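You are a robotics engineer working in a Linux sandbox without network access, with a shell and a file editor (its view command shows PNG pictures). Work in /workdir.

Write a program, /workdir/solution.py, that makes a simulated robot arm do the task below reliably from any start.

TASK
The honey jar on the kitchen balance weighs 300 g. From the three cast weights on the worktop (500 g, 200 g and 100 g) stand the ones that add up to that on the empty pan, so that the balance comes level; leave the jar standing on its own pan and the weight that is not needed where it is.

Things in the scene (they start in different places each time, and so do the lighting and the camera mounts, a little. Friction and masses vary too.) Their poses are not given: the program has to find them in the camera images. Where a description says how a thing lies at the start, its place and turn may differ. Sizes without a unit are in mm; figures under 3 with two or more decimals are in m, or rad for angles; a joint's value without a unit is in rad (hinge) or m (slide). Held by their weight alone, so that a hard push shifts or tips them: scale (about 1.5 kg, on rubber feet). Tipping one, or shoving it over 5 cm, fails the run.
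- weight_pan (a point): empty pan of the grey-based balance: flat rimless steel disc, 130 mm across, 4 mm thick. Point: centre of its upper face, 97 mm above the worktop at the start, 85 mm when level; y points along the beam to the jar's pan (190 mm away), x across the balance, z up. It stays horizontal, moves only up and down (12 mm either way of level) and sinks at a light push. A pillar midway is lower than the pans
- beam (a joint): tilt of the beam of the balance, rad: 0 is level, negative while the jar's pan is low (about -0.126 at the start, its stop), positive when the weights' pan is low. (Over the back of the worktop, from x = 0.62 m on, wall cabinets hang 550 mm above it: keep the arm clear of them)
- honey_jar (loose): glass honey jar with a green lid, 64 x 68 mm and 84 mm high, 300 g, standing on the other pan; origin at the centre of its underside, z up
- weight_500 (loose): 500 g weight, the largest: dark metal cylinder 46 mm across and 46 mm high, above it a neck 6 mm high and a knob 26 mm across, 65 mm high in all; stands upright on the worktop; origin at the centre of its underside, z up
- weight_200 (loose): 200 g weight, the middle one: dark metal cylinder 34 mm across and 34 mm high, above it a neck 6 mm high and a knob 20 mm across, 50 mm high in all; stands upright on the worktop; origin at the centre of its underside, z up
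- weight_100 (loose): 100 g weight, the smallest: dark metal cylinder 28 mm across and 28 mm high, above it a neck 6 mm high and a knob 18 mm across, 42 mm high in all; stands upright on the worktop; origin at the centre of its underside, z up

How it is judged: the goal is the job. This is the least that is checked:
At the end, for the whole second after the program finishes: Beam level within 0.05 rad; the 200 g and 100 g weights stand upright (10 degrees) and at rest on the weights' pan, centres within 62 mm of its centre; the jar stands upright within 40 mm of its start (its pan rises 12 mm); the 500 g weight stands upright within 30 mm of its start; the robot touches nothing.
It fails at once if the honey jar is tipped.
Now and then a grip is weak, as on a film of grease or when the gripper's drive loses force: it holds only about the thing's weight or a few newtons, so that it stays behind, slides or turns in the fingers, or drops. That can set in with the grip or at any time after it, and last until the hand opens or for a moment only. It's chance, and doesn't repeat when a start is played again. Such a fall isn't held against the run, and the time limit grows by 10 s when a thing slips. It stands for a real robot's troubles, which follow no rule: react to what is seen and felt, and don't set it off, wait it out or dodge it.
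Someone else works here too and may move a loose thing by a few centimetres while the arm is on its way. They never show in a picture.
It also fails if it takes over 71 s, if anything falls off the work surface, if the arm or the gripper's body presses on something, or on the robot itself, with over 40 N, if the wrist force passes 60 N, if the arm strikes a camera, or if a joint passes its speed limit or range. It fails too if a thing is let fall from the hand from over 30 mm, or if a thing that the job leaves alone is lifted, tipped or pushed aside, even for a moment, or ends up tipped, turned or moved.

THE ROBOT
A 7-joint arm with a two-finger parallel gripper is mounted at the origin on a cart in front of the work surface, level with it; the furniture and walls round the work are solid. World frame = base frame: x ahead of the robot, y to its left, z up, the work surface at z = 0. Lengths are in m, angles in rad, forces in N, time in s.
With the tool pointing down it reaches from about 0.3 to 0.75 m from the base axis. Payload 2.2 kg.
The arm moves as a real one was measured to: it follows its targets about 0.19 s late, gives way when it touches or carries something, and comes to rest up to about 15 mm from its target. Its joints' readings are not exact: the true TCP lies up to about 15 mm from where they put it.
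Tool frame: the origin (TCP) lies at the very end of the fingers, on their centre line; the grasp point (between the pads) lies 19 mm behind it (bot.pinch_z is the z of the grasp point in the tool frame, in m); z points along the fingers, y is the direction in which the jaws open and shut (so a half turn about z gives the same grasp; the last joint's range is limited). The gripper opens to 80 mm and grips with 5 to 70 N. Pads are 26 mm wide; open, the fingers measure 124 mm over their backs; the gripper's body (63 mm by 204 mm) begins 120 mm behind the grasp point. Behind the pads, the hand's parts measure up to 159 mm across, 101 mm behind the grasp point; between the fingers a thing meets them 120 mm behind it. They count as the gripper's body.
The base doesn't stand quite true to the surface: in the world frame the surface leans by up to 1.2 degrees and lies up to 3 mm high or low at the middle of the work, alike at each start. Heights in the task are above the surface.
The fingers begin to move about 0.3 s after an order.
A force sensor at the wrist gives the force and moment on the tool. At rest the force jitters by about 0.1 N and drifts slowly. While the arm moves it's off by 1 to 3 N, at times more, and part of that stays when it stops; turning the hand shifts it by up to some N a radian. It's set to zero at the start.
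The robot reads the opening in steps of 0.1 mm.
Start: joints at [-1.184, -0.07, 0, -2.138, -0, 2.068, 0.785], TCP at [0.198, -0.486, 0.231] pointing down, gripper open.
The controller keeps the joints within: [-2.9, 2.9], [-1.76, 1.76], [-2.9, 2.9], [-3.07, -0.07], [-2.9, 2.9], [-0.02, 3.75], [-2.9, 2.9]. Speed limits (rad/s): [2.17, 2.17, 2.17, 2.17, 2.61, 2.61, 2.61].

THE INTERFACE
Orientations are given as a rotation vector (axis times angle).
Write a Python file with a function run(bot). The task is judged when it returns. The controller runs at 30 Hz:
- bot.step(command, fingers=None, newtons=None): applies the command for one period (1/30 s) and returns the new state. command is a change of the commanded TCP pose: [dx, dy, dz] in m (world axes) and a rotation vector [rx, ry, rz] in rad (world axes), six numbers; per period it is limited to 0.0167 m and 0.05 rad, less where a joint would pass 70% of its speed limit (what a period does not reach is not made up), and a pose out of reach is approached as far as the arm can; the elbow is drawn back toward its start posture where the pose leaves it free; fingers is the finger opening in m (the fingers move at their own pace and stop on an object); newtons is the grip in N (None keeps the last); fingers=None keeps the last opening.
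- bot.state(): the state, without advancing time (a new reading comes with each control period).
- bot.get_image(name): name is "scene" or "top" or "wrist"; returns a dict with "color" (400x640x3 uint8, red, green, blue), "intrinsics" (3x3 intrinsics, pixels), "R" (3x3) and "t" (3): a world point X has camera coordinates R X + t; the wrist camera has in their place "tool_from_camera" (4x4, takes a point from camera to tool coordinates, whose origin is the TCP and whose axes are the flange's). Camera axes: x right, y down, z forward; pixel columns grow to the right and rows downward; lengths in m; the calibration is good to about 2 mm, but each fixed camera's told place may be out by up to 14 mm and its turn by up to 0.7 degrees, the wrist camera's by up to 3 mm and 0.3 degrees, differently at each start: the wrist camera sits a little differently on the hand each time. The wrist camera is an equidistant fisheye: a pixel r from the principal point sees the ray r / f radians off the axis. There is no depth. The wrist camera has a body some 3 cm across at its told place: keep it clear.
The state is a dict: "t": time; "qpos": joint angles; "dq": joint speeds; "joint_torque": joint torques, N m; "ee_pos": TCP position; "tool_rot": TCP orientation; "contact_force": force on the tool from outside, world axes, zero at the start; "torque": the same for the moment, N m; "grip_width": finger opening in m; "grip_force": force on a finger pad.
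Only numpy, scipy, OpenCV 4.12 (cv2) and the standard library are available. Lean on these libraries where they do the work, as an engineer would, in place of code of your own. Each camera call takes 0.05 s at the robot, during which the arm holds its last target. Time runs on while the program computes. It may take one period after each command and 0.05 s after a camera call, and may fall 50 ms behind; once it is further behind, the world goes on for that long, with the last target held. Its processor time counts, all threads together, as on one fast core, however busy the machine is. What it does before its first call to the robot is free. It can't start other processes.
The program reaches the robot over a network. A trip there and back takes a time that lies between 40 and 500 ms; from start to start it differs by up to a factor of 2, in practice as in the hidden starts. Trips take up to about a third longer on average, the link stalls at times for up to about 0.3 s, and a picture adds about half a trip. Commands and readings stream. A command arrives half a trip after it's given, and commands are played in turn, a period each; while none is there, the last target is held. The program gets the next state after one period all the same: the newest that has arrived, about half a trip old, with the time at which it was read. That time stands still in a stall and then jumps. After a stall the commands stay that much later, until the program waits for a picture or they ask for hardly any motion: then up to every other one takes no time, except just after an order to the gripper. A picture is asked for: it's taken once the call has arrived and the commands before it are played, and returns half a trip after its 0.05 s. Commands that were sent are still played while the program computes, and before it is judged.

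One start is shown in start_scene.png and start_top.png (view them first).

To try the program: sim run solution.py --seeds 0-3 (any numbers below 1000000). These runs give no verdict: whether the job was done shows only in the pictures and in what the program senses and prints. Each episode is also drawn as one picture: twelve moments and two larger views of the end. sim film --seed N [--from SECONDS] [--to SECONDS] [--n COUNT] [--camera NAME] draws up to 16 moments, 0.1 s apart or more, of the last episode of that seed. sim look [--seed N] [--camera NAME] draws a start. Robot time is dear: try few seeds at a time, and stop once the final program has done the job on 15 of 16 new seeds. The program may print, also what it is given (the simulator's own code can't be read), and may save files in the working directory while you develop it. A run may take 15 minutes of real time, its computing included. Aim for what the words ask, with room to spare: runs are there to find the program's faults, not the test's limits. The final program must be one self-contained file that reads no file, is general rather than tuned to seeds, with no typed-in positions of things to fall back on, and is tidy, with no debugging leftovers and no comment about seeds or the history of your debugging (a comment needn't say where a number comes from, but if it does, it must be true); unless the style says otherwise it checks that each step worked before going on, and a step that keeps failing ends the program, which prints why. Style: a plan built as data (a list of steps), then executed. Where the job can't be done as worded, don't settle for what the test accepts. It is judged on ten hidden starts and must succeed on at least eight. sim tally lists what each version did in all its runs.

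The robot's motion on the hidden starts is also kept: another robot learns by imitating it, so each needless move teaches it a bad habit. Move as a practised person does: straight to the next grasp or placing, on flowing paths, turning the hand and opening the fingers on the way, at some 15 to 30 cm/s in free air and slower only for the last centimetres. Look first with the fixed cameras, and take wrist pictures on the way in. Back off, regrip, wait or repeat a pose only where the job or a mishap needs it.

View /workdir/start_scene.png

View /workdir/start_top.png

```bash
cd /workdir; ls -la; sim --help; sim run --help; sim look --help; sim film --help; nproc; python3 -c "import numpy, scipy, cv2; print(numpy.__version__, scipy.__version__, cv2.__version__)"
```

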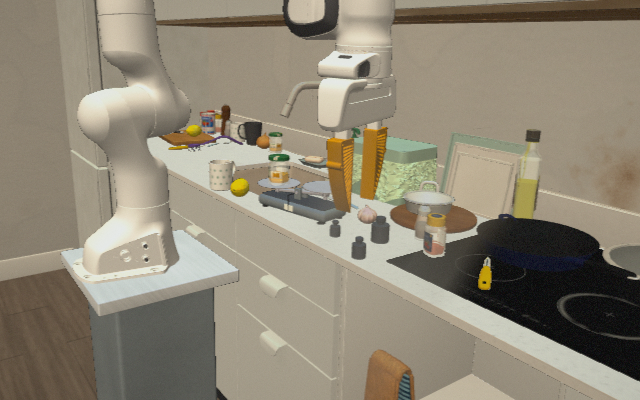

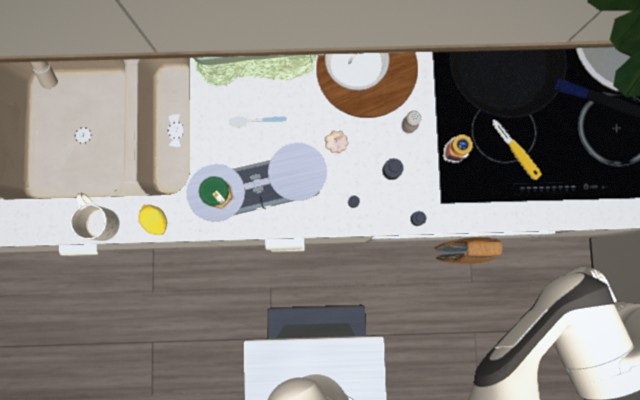

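```text
total 700
drwxr-xr-x  3 agent agent   4096 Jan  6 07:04 .
drwxr-xr-x 23 root  root    4096 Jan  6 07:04 ..
drwxr-xr-x  2 agent agent   4096 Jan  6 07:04 pics
-rw-r--r--  1 agent agent 393915 Jan  1  1970 start_scene.png
-rw-r--r--  1 agent agent 306491 Jan  1  1970 start_top.png
usage: sim [-h] {run,look,film,tally} ...

positional arguments:
  {run,look,film,tally}

options:
  -h, --help            show this help message and exit
usage: sim run [-h] [--seeds SEEDS] [--film] program

positional arguments:
  program

options:
  -h, --help     show this help message and exit
  --seeds SEEDS
  --film
usage: sim look [-h] [--seed SEED] [--camera CAMERA]

options:
  -h, --help       show this help message and exit
  --seed SEED
  --camera CAMERA
usage: sim film [-h] [--seed SEED] [--from START] [--to STOP] [--n N]
                [--camera CAMERA]

options:
  -h, --help       show this help message and exit
  --seed SEED
  --from START
  --to STOP
  --n N
  --camera CAMERA
4
2.3.5 1.16.1 4.12.0
```

```bash
cd /workdir; for s in 1 2 3; do sim look --seed $s; done; sim look --seed 1 --camera wrist; ls pics; sim tally
```

```text
picture: /workdir/pics/look_1.png
picture: /workdir/pics/look_2.png
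picture: /workdir/pics/look_3.png
picture: /workdir/pics/look_4.png
look_1.png
look_2.png
look_3.png
look_4.png
no runs yet
```

View /workdir/pics/look_1.png

View /workdir/pics/look_2.png

View /workdir/pics/look_4.png

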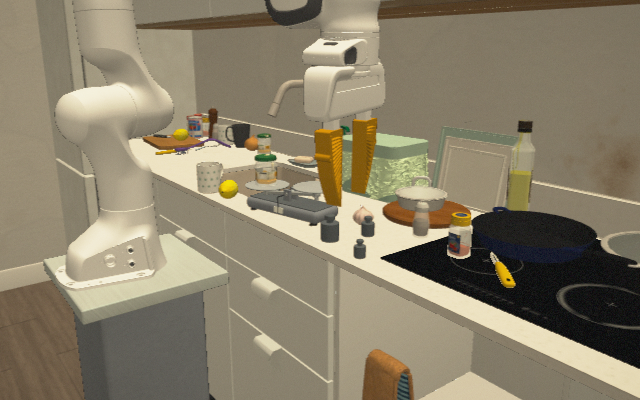

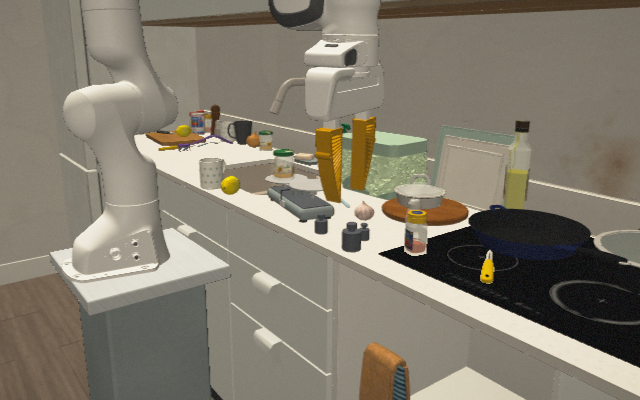

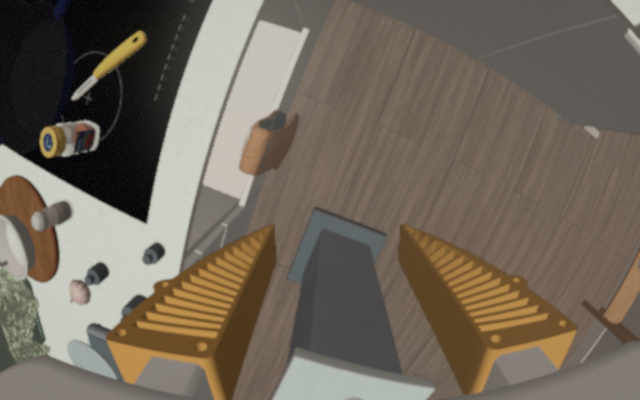

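```bash
cd /workdir; mkdir -p data dev; cat > dev/cap.py <<'E'
import pickle, time, os, numpy as np
def run(bot):
    s=bot.state()
    d={'s':s}
    for n in ('top','scene','wrist'):
        d[n]=bot.get_image(n); print(n, bot.state()['t'])
    k=len(os.listdir('/workdir/data'))
    pickle.dump(d,open('/workdir/data/cap%d.pkl'%k,'wb'))
    np.set_printoptions(precision=4,suppress=True)
    if k==0:
        print(s,bot.pinch_z, [a for a in dir(bot) if not a.startswith('_')])
        for n in ('top','scene','wrist'):
            print(n,{a:b for a,b in d[n].items() if a!='color'})
    print(k)
E
sim run dev/cap.py --seeds 0-7; ls data pics
```

```text
seed 0: ran (1.68 s)
  peaks (forces smoothed over 0.04 s; joint_speed as a share of its limit): {'wrist_N': 0.05, 'joint_speed': 0.0}
  printed:
    top 0.1
    scene 0.225
    wrist 0.3583
    2
seed 1: ran (1.68 s)
  peaks (forces smoothed over 0.04 s; joint_speed as a share of its limit): {'wrist_N': 0.05, 'joint_speed': 0.0}
  printed:
    top 0.1
    scene 0.2333
    wrist 0.3583
    1
seed 2: ran (1.84 s)
  peaks (forces smoothed over 0.04 s; joint_speed as a share of its limit): {'wrist_N': 0.05, 'joint_speed': 0.0}
  printed:
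    top 0.1417
    scene 0.3167
    wrist 0.5
    3
seed 3: ran (1.72 s)
  peaks (forces smoothed over 0.04 s; joint_speed as a share of its limit): {'wrist_N': 0.05, 'joint_speed': 0.0}
  printed:
    top 0.1167
    scene 0.2583
    wrist 0.4
    {'t': 0.0, 'qpos': array([-1.184 , -0.068 , -0.    , -2.1385,  0.    ,  2.0677,  0.785 ]), 'dq': array([ 0.    ,  0.0003, -0.0002, -0.0005, -0.0003,  0.    ,  0.0001]), 'joint_torque': array([  0.1708, -28.3289,   0.1072,  22.8409,   0.5697,   2.4361,
             0.0828]), 'ee_pos': array([ 0.1979, -0.4858,  0.2297]), 'tool_rot': array([-2.6056,  1.7522,  0.0037]), 'contact_force': array([0., 0., 0.]), 'torque': array([-0.0027, -0.0037, -0.0057]), 'grip_force': 0.0, 'grip_width': 0.080456} -0.0189 ['PlanningError', 'get_image', 'pinch_z', 'state', 'step']
    top {'intrinsics': array([[592.6422,   0.    , 324.6694],
           [  0.    , 592.6422, 191.7047],
           [  0.    ,   0.    ,   1.    ]]), 'R': array([[-0.0121, -0.9999,  0.0094],
           [-0.993 ,  0.0109, -0.1175],
           [ 0.1174, -0.0107, -0.993 ]]), 't': array([-0.016 ,  0.4885,  1.3628])}
    scene {'intrinsics': array([[547.4365,   0.    , 318.826 ],
           [  0.    , 547.4365, 193.4317],
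           [  0.    ,   0.    ,   1.    ]]), 'R': array([[ 0.8092, -0.5867,  0.0316],
           [-0.1306, -0.2322, -0.9639],
           [ 0.5728,  0.7758, -0.2645]]), 't': array([-0.3891,  0.146 ,  1.2169])}
    wrist {'intrinsics': array([[309.7069,   0.    , 324.491 ],
           [  0.    , 309.7069, 201.5154],
           [  0.    ,   0.    ,   1.    ]]), 'tool_from_camera': array([[ 0.0001, -0.9693, -0.2461,  0.073 ],
           [ 1.    , -0.0001,  0.0006, -0.0102],
           [-0.0006, -0.2461,  0.9693, -0.1852],
           [ 0.    ,  0.    ,  0.    ,  1.    ]])}
    0
seed 4: ran (1.82 s)
  peaks (forces smoothed over 0.04 s; joint_speed as a share of its limit): {'wrist_N': 0.05, 'joint_speed': 0.0}
  printed:
    top 0.1333
    scene 0.3
    wrist 0.475
    5
seed 5: ran (1.7 s)
  peaks (forces smoothed over 0.04 s; joint_speed as a share of its limit): {'wrist_N': 0.05, 'joint_speed': 0.0}
  printed:
    top 0.1083
    scene 0.2417
    wrist 0.375
    4
seed 6: ran (1.79 s)
  peaks (forces smoothed over 0.04 s; joint_speed as a share of its limit): {'wrist_N': 0.05, 'joint_speed': 0.0}
  printed:
    top 0.1333
    scene 0.2917
    wrist 0.4583
    6
seed 7: ran (1.78 s)
  peaks (forces smoothed over 0.04 s; joint_speed as a share of its limit): {'wrist_N': 0.05, 'joint_speed': 0.0}
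  printed:
    top 0.125
    scene 0.2917
    wrist 0.45
    7
8 run
data:
cap0.pkl
cap1.pkl
cap2.pkl
cap3.pkl
cap4.pkl
cap5.pkl
cap6.pkl
cap7.pkl

pics:
look_1.png
look_2.png
look_3.png
look_4.png
```

```bash
cd /workdir; cat > dev/m.py <<'E'
import pickle,cv2,numpy as np
T=[];S=[]
for k in range(8):
    d=pickle.load(open(f'data/cap{k}.pkl','rb'))
    T.append(cv2.resize(d['top']['color'][60:260,150:480,::-1],None,fx=2.4,fy=2.4,interpolation=cv2.INTER_CUBIC))
    S.append(cv2.resize(d['scene']['color'][120:280,200:464,::-1],None,fx=3,fy=3,interpolation=cv2.INTER_CUBIC))
    for n in('top','scene'):
        c=d[n];print(k,n,np.round(-c['R'].T@c['t'],3),c['intrinsics'][0,0].round(1),end=' ')
    print(d['wrist']['tool_from_camera'][:3,3].round(4))
g=lambda L:np.vstack([np.hstack(L[i:i+2]) for i in range(0,8,2)])
cv2.imwrite('dev/top.png',g(T));cv2.imwrite('dev/scene.png',g(S))
E
python3 dev/m.py
```

View /workdir/dev/top.png

View /workdir/dev/scene.png

```text
0 top [ 0.325 -0.007  1.411] 592.6 0 scene [-0.363 -1.138  0.475] 547.4 [ 0.073  -0.0102 -0.1852]
1 top [0.317 0.004 1.38 ] 592.6 1 scene [-0.349 -1.138  0.464] 547.4 [ 0.073  -0.0102 -0.1852]
2 top [0.327 0.012 1.39 ] 592.6 2 scene [-0.368 -1.158  0.47 ] 547.4 [ 0.073  -0.0102 -0.1852]
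3 top [ 0.311 -0.007  1.418] 592.6 3 scene [-0.375 -1.152  0.47 ] 547.4 [ 0.073  -0.0102 -0.1852]
4 top [2.970e-01 1.000e-03 1.407e+00] 592.6 4 scene [-0.359 -1.125  0.468] 547.4 [ 0.073  -0.0102 -0.1852]
5 top [0.321 0.002 1.373] 592.6 5 scene [-0.358 -1.129  0.493] 547.4 [ 0.073  -0.0102 -0.1852]
6 top [ 0.301 -0.015  1.41 ] 592.6 6 scene [-0.349 -1.123  0.494] 547.4 [ 0.073  -0.0102 -0.1852]
7 top [0.316 0.01  1.377] 592.6 7 scene [-0.383 -1.145  0.463] 547.4 [ 0.073  -0.0102 -0.1852]
```

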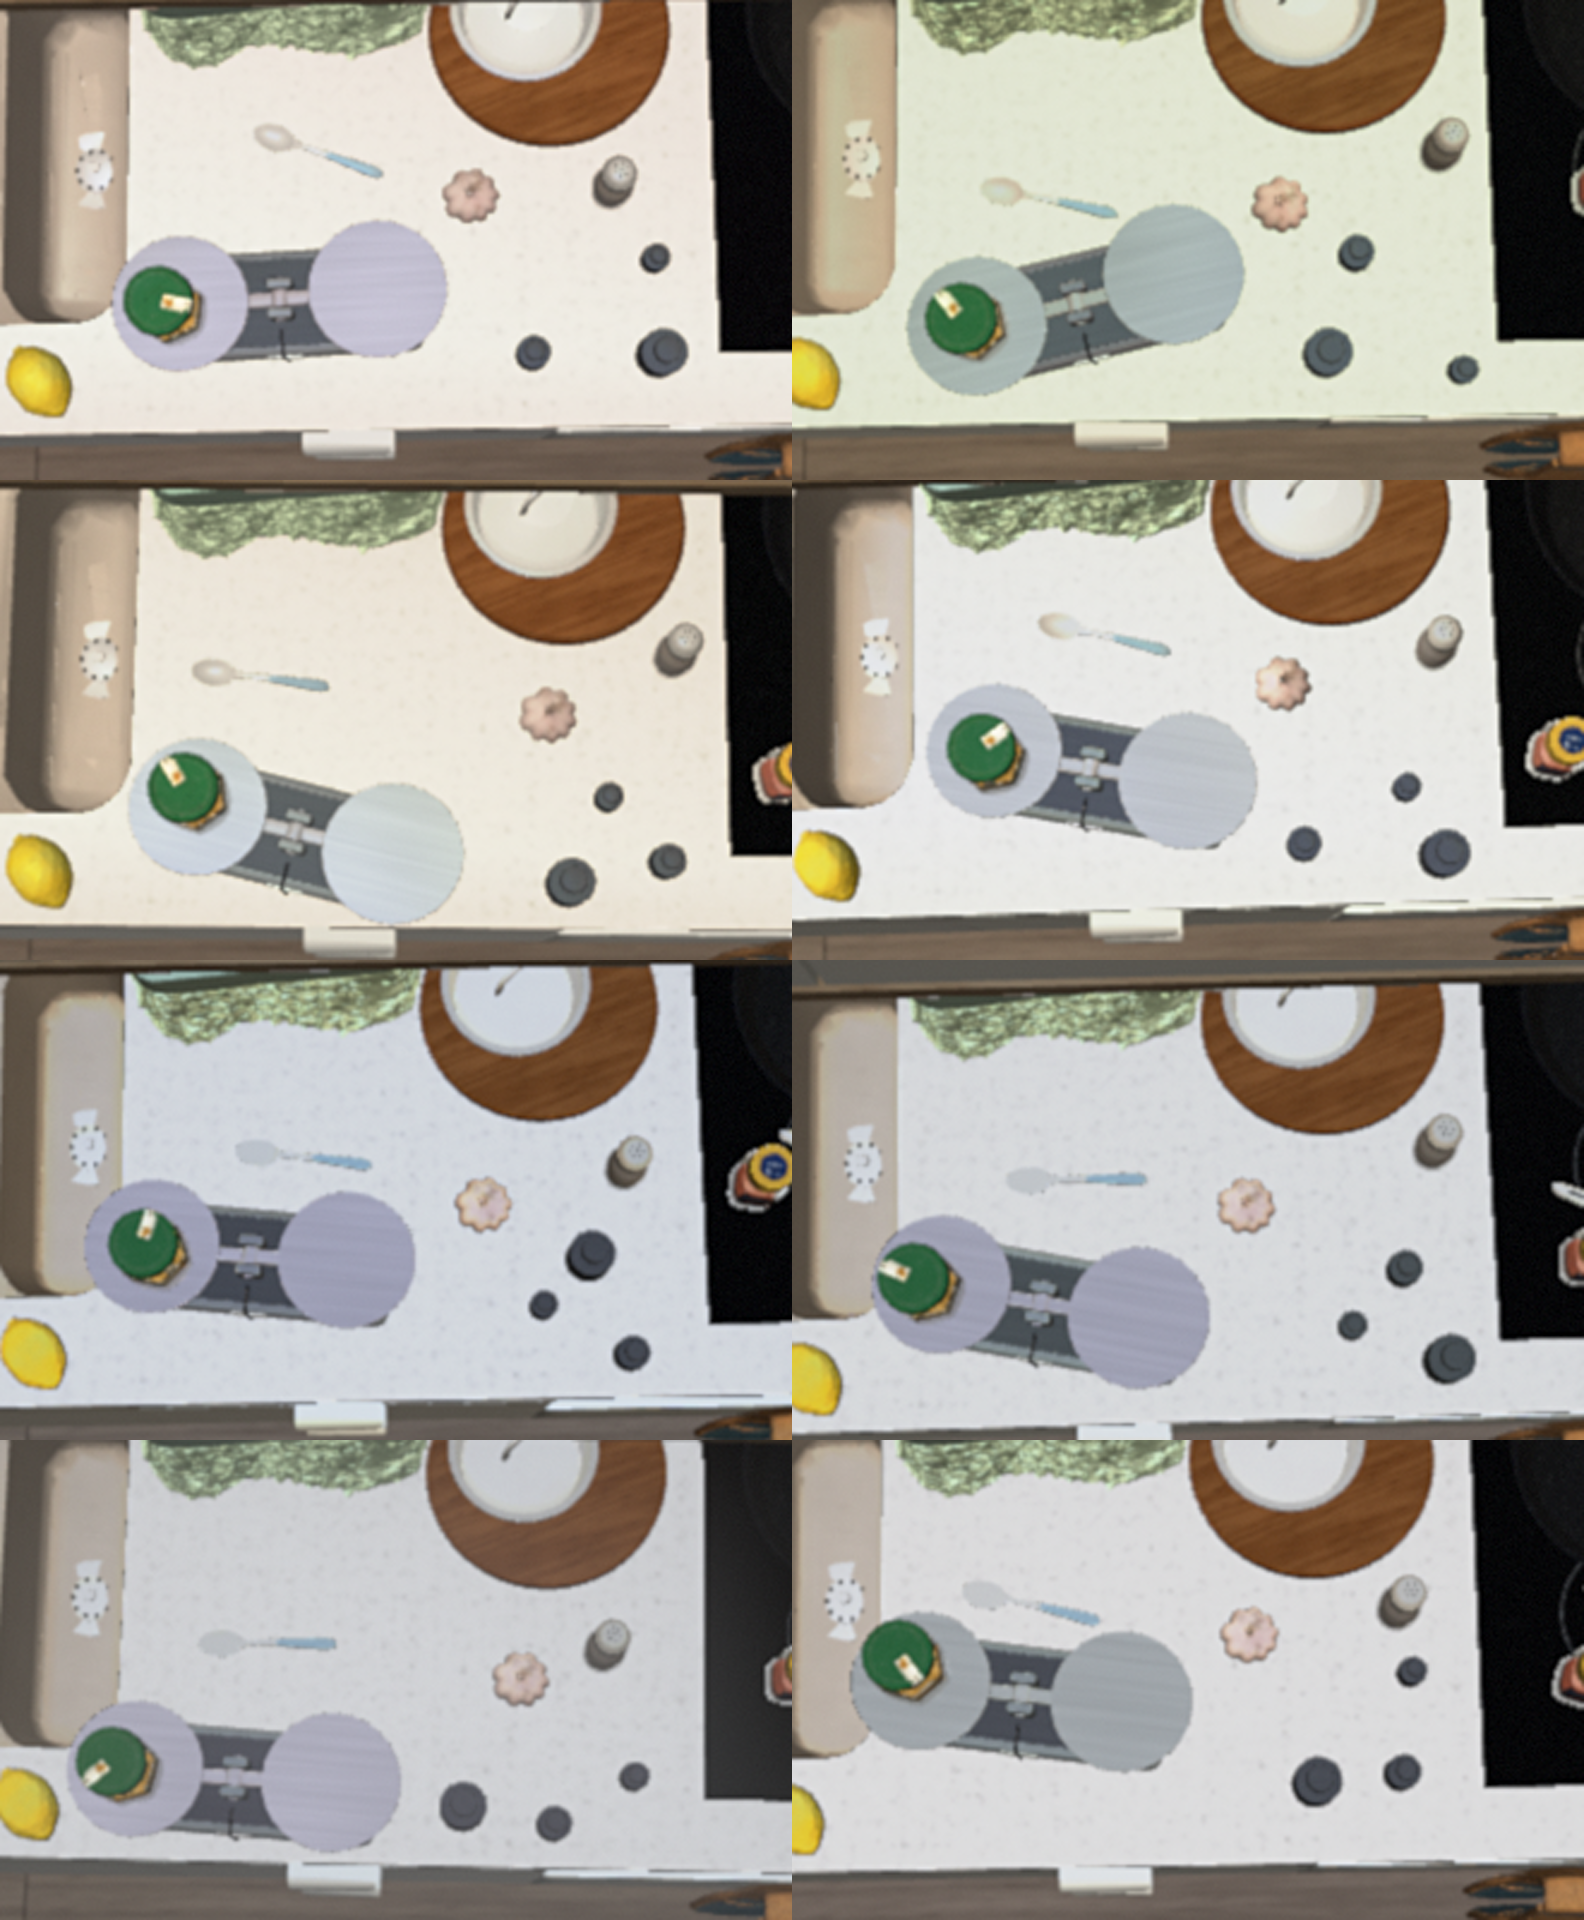

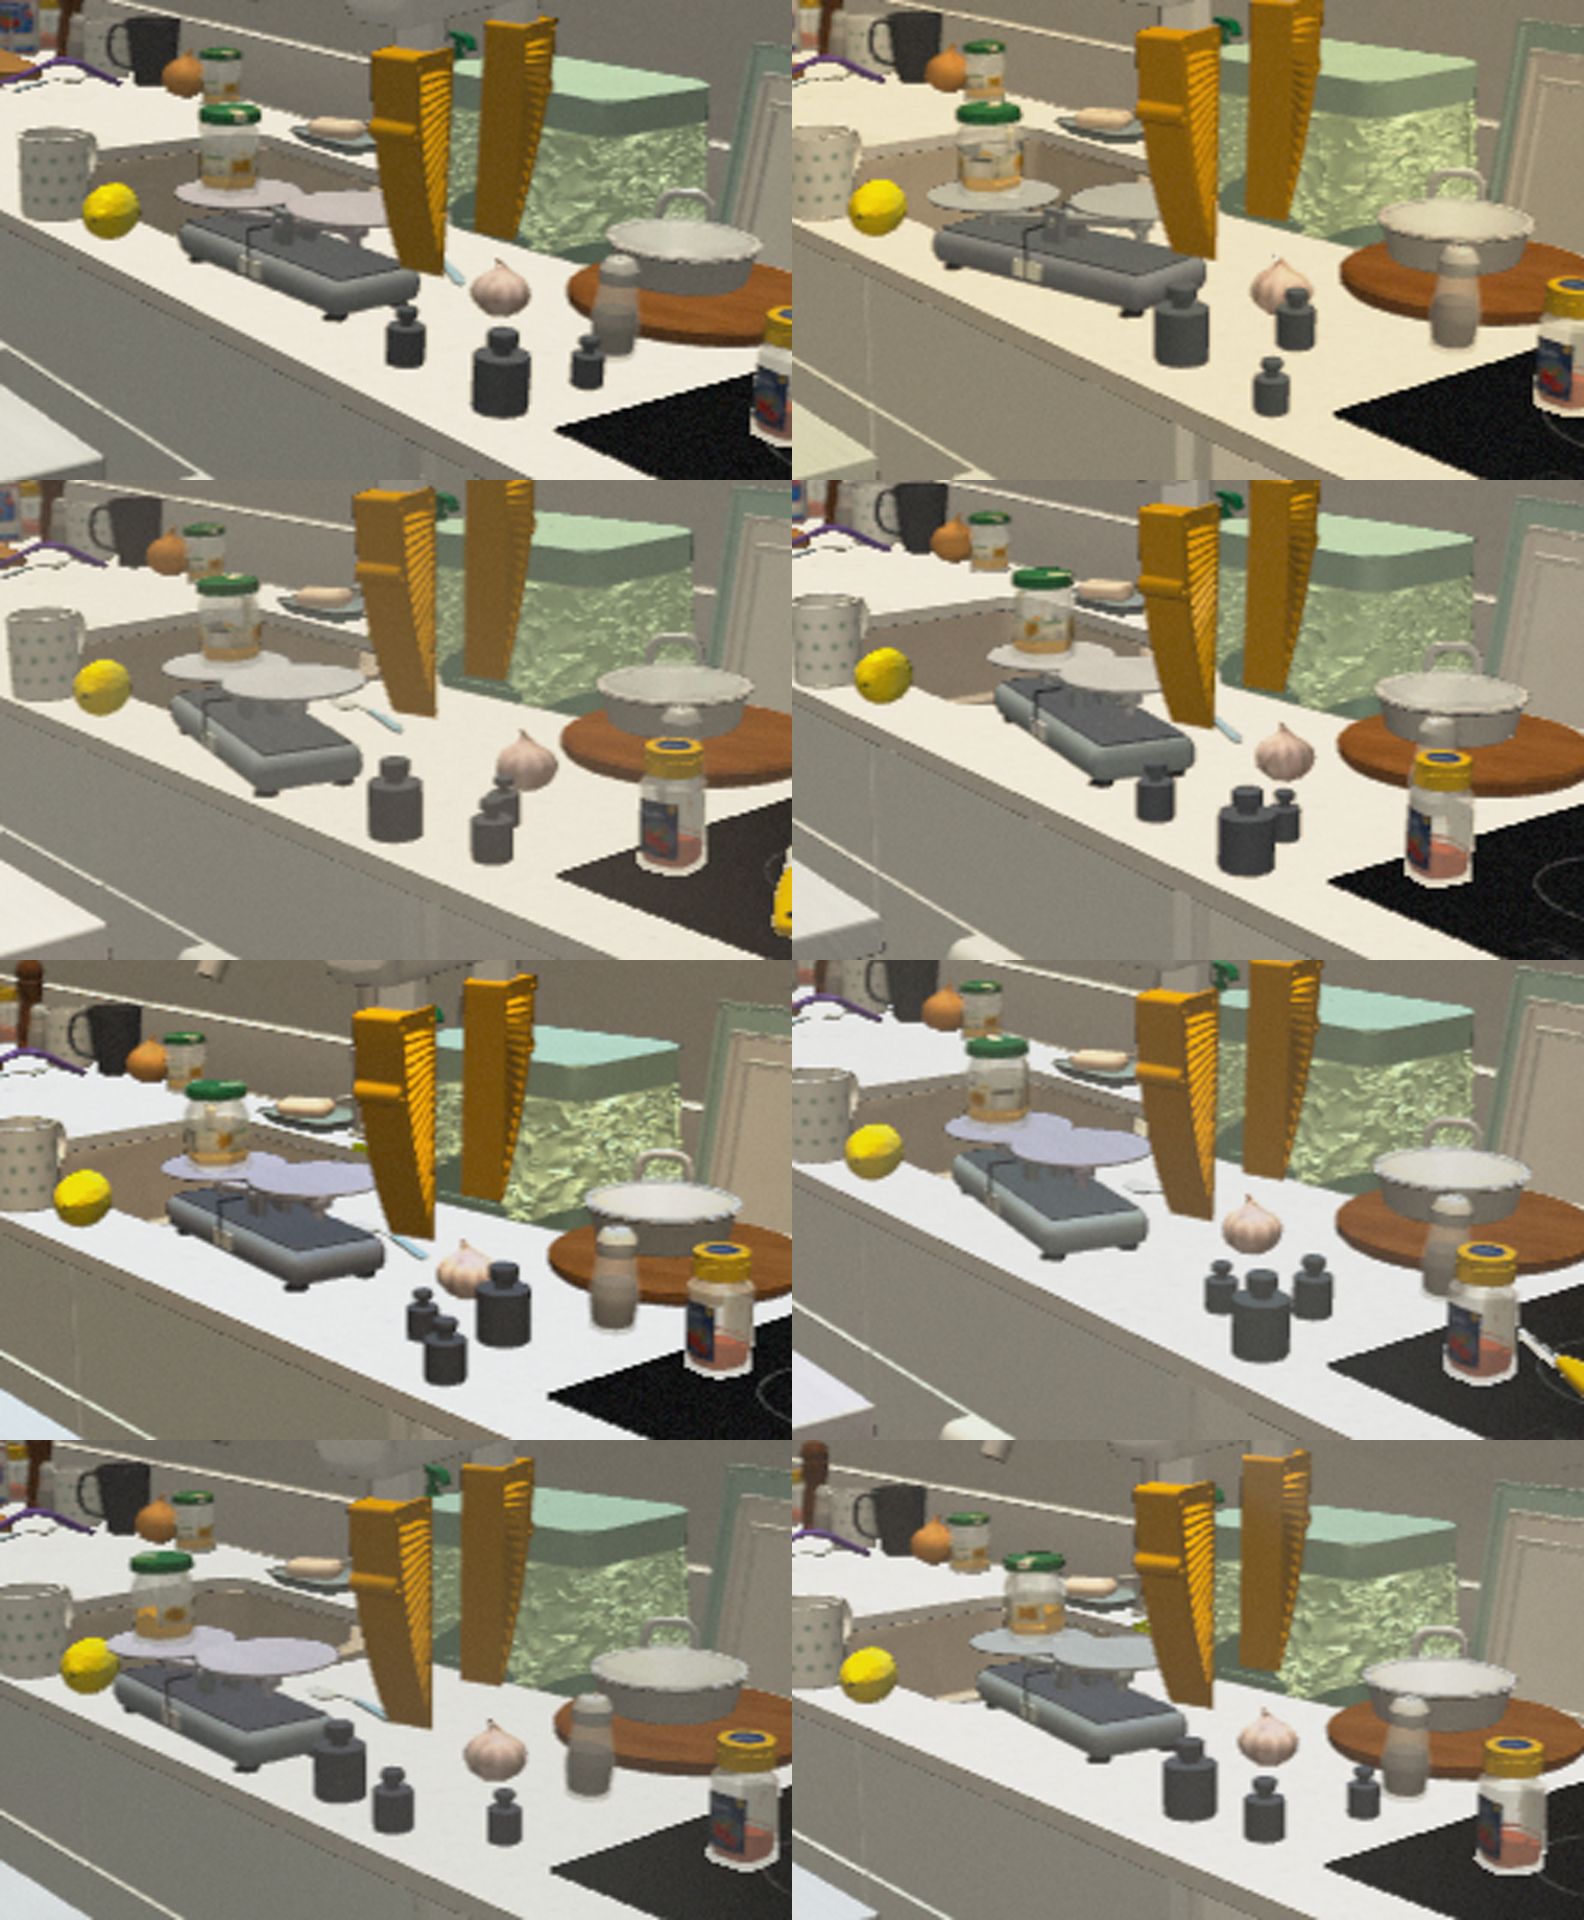

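```bash
cd /workdir; cat > dev/p0.py <<'E'
import numpy as np, cv2
from scipy.spatial.transform import Rotation as Rot
def back(c,uv,z):
    d=c['R'].T@np.linalg.solve(c['intrinsics'],[uv[0],uv[1],1]);o=-c['R'].T@c['t']
    return o+d*(z-o[2])/d[2]
def coarse(c):
    im=c['color'];g=im.max(2);white=np.percentile(g,85)
    n,l,st,ce=cv2.connectedComponentsWithStats((g<0.62*white).astype(np.uint8))
    out=[]
    for i in range(1,n):
        x,y,w,h,a=st[i]
        if 70<a<450 and a>0.65*w*h and .75<w/h<1.33:
            out.append((a,back(c,ce[i],.02),im[l==i].mean(0).round(),white))
    hsv=cv2.cvtColor(im,cv2.COLOR_RGB2HSV)
    n,l,st,ce=cv2.connectedComponentsWithStats(cv2.inRange(hsv,(45,100,50),(85,255,255)))
    lids=[(st[i,4],back(c,ce[i],.157)) for i in range(1,n) if st[i,4]>200]
    cs=cv2.HoughCircles(cv2.cvtColor(im,cv2.COLOR_RGB2GRAY),cv2.HOUGH_GRADIENT,1,20,param1=40,param2=18,minRadius=27,maxRadius=31)
    return sorted(out,key=lambda o:o[0]),lids,[back(c,q[:2],.097) for q in cs[0]]
if __name__=='__main__':
    import pickle;np.set_printoptions(precision=3,suppress=True)
    for k in range(8):
        d=pickle.load(open(f'data/cap{k}.pkl','rb'));w,l,p=coarse(d['top'])
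        print(k);[print('  ',a) for a in w];print('  ',l);print('  ',p[:4])
E
python3 dev/p0.py
```

```text
0
   (np.int32(99), array([ 0.603, -0.456,  0.02 ]), array([73., 77., 97.]), np.float64(233.0))
   (np.int32(114), array([ 0.545, -0.255,  0.02 ]), array([84., 85., 88.]), np.float64(233.0))
   (np.int32(159), array([ 0.453, -0.132,  0.02 ]), array([88., 90., 95.]), np.float64(233.0))
   (np.int32(330), array([ 0.451, -0.258,  0.02 ]), array([85., 87., 91.]), np.float64(233.0))
   [(np.int32(491), array([0.49 , 0.215, 0.157]))]
   [array([0.506, 0.019, 0.097]), array([0.494, 0.202, 0.097]), array([ 0.599, -0.457,  0.097]), array([ 0.777, -0.125,  0.097])]
1
   (np.int32(104), array([ 0.603, -0.413,  0.02 ]), array([69., 77., 92.]), np.float64(227.0))
   (np.int32(115), array([ 0.413, -0.249,  0.02 ]), array([83., 91., 90.]), np.float64(227.0))
   (np.int32(170), array([ 0.527, -0.15 ,  0.02 ]), array([82., 90., 90.]), np.float64(227.0))
   (np.int32(318), array([ 0.432, -0.12 ,  0.02 ]), array([85., 94., 95.]), np.float64(227.0))
   [(np.int32(544), array([0.453, 0.207, 0.157]))]
   [array([0.5  , 0.023, 0.097]), array([0.453, 0.202, 0.097]), array([ 0.76 , -0.093,  0.097]), array([ 0.593, -0.656,  0.097])]
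2
   (np.int32(105), array([ 0.545, -0.378,  0.02 ]), array([72., 75., 91.]), np.float64(233.0))
   (np.int32(114), array([ 0.512, -0.186,  0.02 ]), array([89., 90., 89.]), np.float64(233.0))
   (np.int32(186), array([ 0.449, -0.242,  0.02 ]), array([90., 91., 90.]), np.float64(233.0))
   (np.int32(330), array([ 0.429, -0.147,  0.02 ]), array([90., 93., 92.]), np.float64(233.0))
   [(np.int32(513), array([0.5  , 0.204, 0.157]))]
   [array([0.492, 0.203, 0.097]), array([0.452, 0.02 , 0.097]), array([ 0.779, -0.118,  0.097]), array([ 0.599, -0.439,  0.097])]
3
   (np.int32(97), array([ 0.546, -0.374,  0.02 ]), array([70., 77., 98.]), np.float64(230.0))
   (np.int32(109), array([ 0.504, -0.206,  0.02 ]), array([86., 90., 96.]), np.float64(230.0))
   (np.int32(160), array([ 0.45 , -0.102,  0.02 ]), array([85., 90., 98.]), np.float64(230.0))
   (np.int32(340), array([ 0.436, -0.24 ,  0.02 ]), array([82., 86., 94.]), np.float64(230.0))
   [(np.int32(496), array([0.53 , 0.196, 0.157]))]
   [array([0.537, 0.192, 0.097]), array([ 0.789, -0.112,  0.097]), array([ 0.613, -0.429,  0.097]), array([ 0.158, -0.568,  0.097])]
4
   (np.int32(107), array([ 0.603, -0.375,  0.02 ]), array([66., 72., 92.]), np.float64(219.0))
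   (np.int32(107), array([ 0.469, -0.139,  0.02 ]), array([71., 74., 82.]), np.float64(219.0))
   (np.int32(167), array([ 0.419, -0.224,  0.02 ]), array([67., 71., 79.]), np.float64(219.0))
   (np.int32(331), array([ 0.517, -0.187,  0.02 ]), array([65., 69., 77.]), np.float64(219.0))
   [(np.int32(505), array([0.513, 0.229, 0.157]))]
   [array([0.524, 0.232, 0.097]), array([0.506, 0.049, 0.097]), array([ 0.771, -0.117,  0.097]), array([ 0.591, -0.44 ,  0.097])]
5
   (np.int32(110), array([ 0.524, -0.403,  0.02 ]), array([65., 70., 91.]), np.float64(217.0))
   (np.int32(112), array([ 0.456, -0.152,  0.02 ]), array([76., 81., 85.]), np.float64(217.0))
   (np.int32(182), array([ 0.509, -0.205,  0.02 ]), array([73., 78., 82.]), np.float64(217.0))
   (np.int32(352), array([ 0.421, -0.243,  0.02 ]), array([70., 76., 80.]), np.float64(217.0))
   [(np.int32(538), array([0.496, 0.237, 0.157]))]
   [array([0.502, 0.227, 0.097]), array([0.465, 0.05 , 0.097]), array([ 0.759, -0.111,  0.097]), array([ 0.589, -0.668,  0.097])]
6
   (np.int32(106), array([ 0.589, -0.415,  0.02 ]), array([68., 72., 88.]), np.float64(207.0))
   (np.int32(106), array([ 0.47 , -0.237,  0.02 ]), array([87., 88., 94.]), np.float64(207.0))
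   (np.int32(159), array([ 0.421, -0.159,  0.02 ]), array([87., 88., 94.]), np.float64(207.0))
   (np.int32(297), array([ 0.435, -0.07 ,  0.02 ]), array([87., 88., 95.]), np.float64(207.0))
   []
   [array([0.453, 0.239, 0.097]), array([ 0.771, -0.118,  0.097]), array([ 0.608, -0.688,  0.097]), array([0.442, 0.058, 0.097])]
7
   (np.int32(108), array([ 0.572, -0.428,  0.02 ]), array([67., 72., 92.]), np.float64(218.0))
   (np.int32(118), array([ 0.566, -0.236,  0.02 ]), array([74., 76., 82.]), np.float64(218.0))
   (np.int32(180), array([ 0.467, -0.224,  0.02 ]), array([73., 76., 82.]), np.float64(218.0))
   (np.int32(337), array([ 0.459, -0.141,  0.02 ]), array([74., 77., 84.]), np.float64(218.0))
   [(np.int32(527), array([0.559, 0.237, 0.157]))]
   [array([0.526, 0.045, 0.097]), array([0.544, 0.227, 0.097]), array([ 0.775, -0.115,  0.097]), array([ 0.613, -0.683,  0.097])]
```

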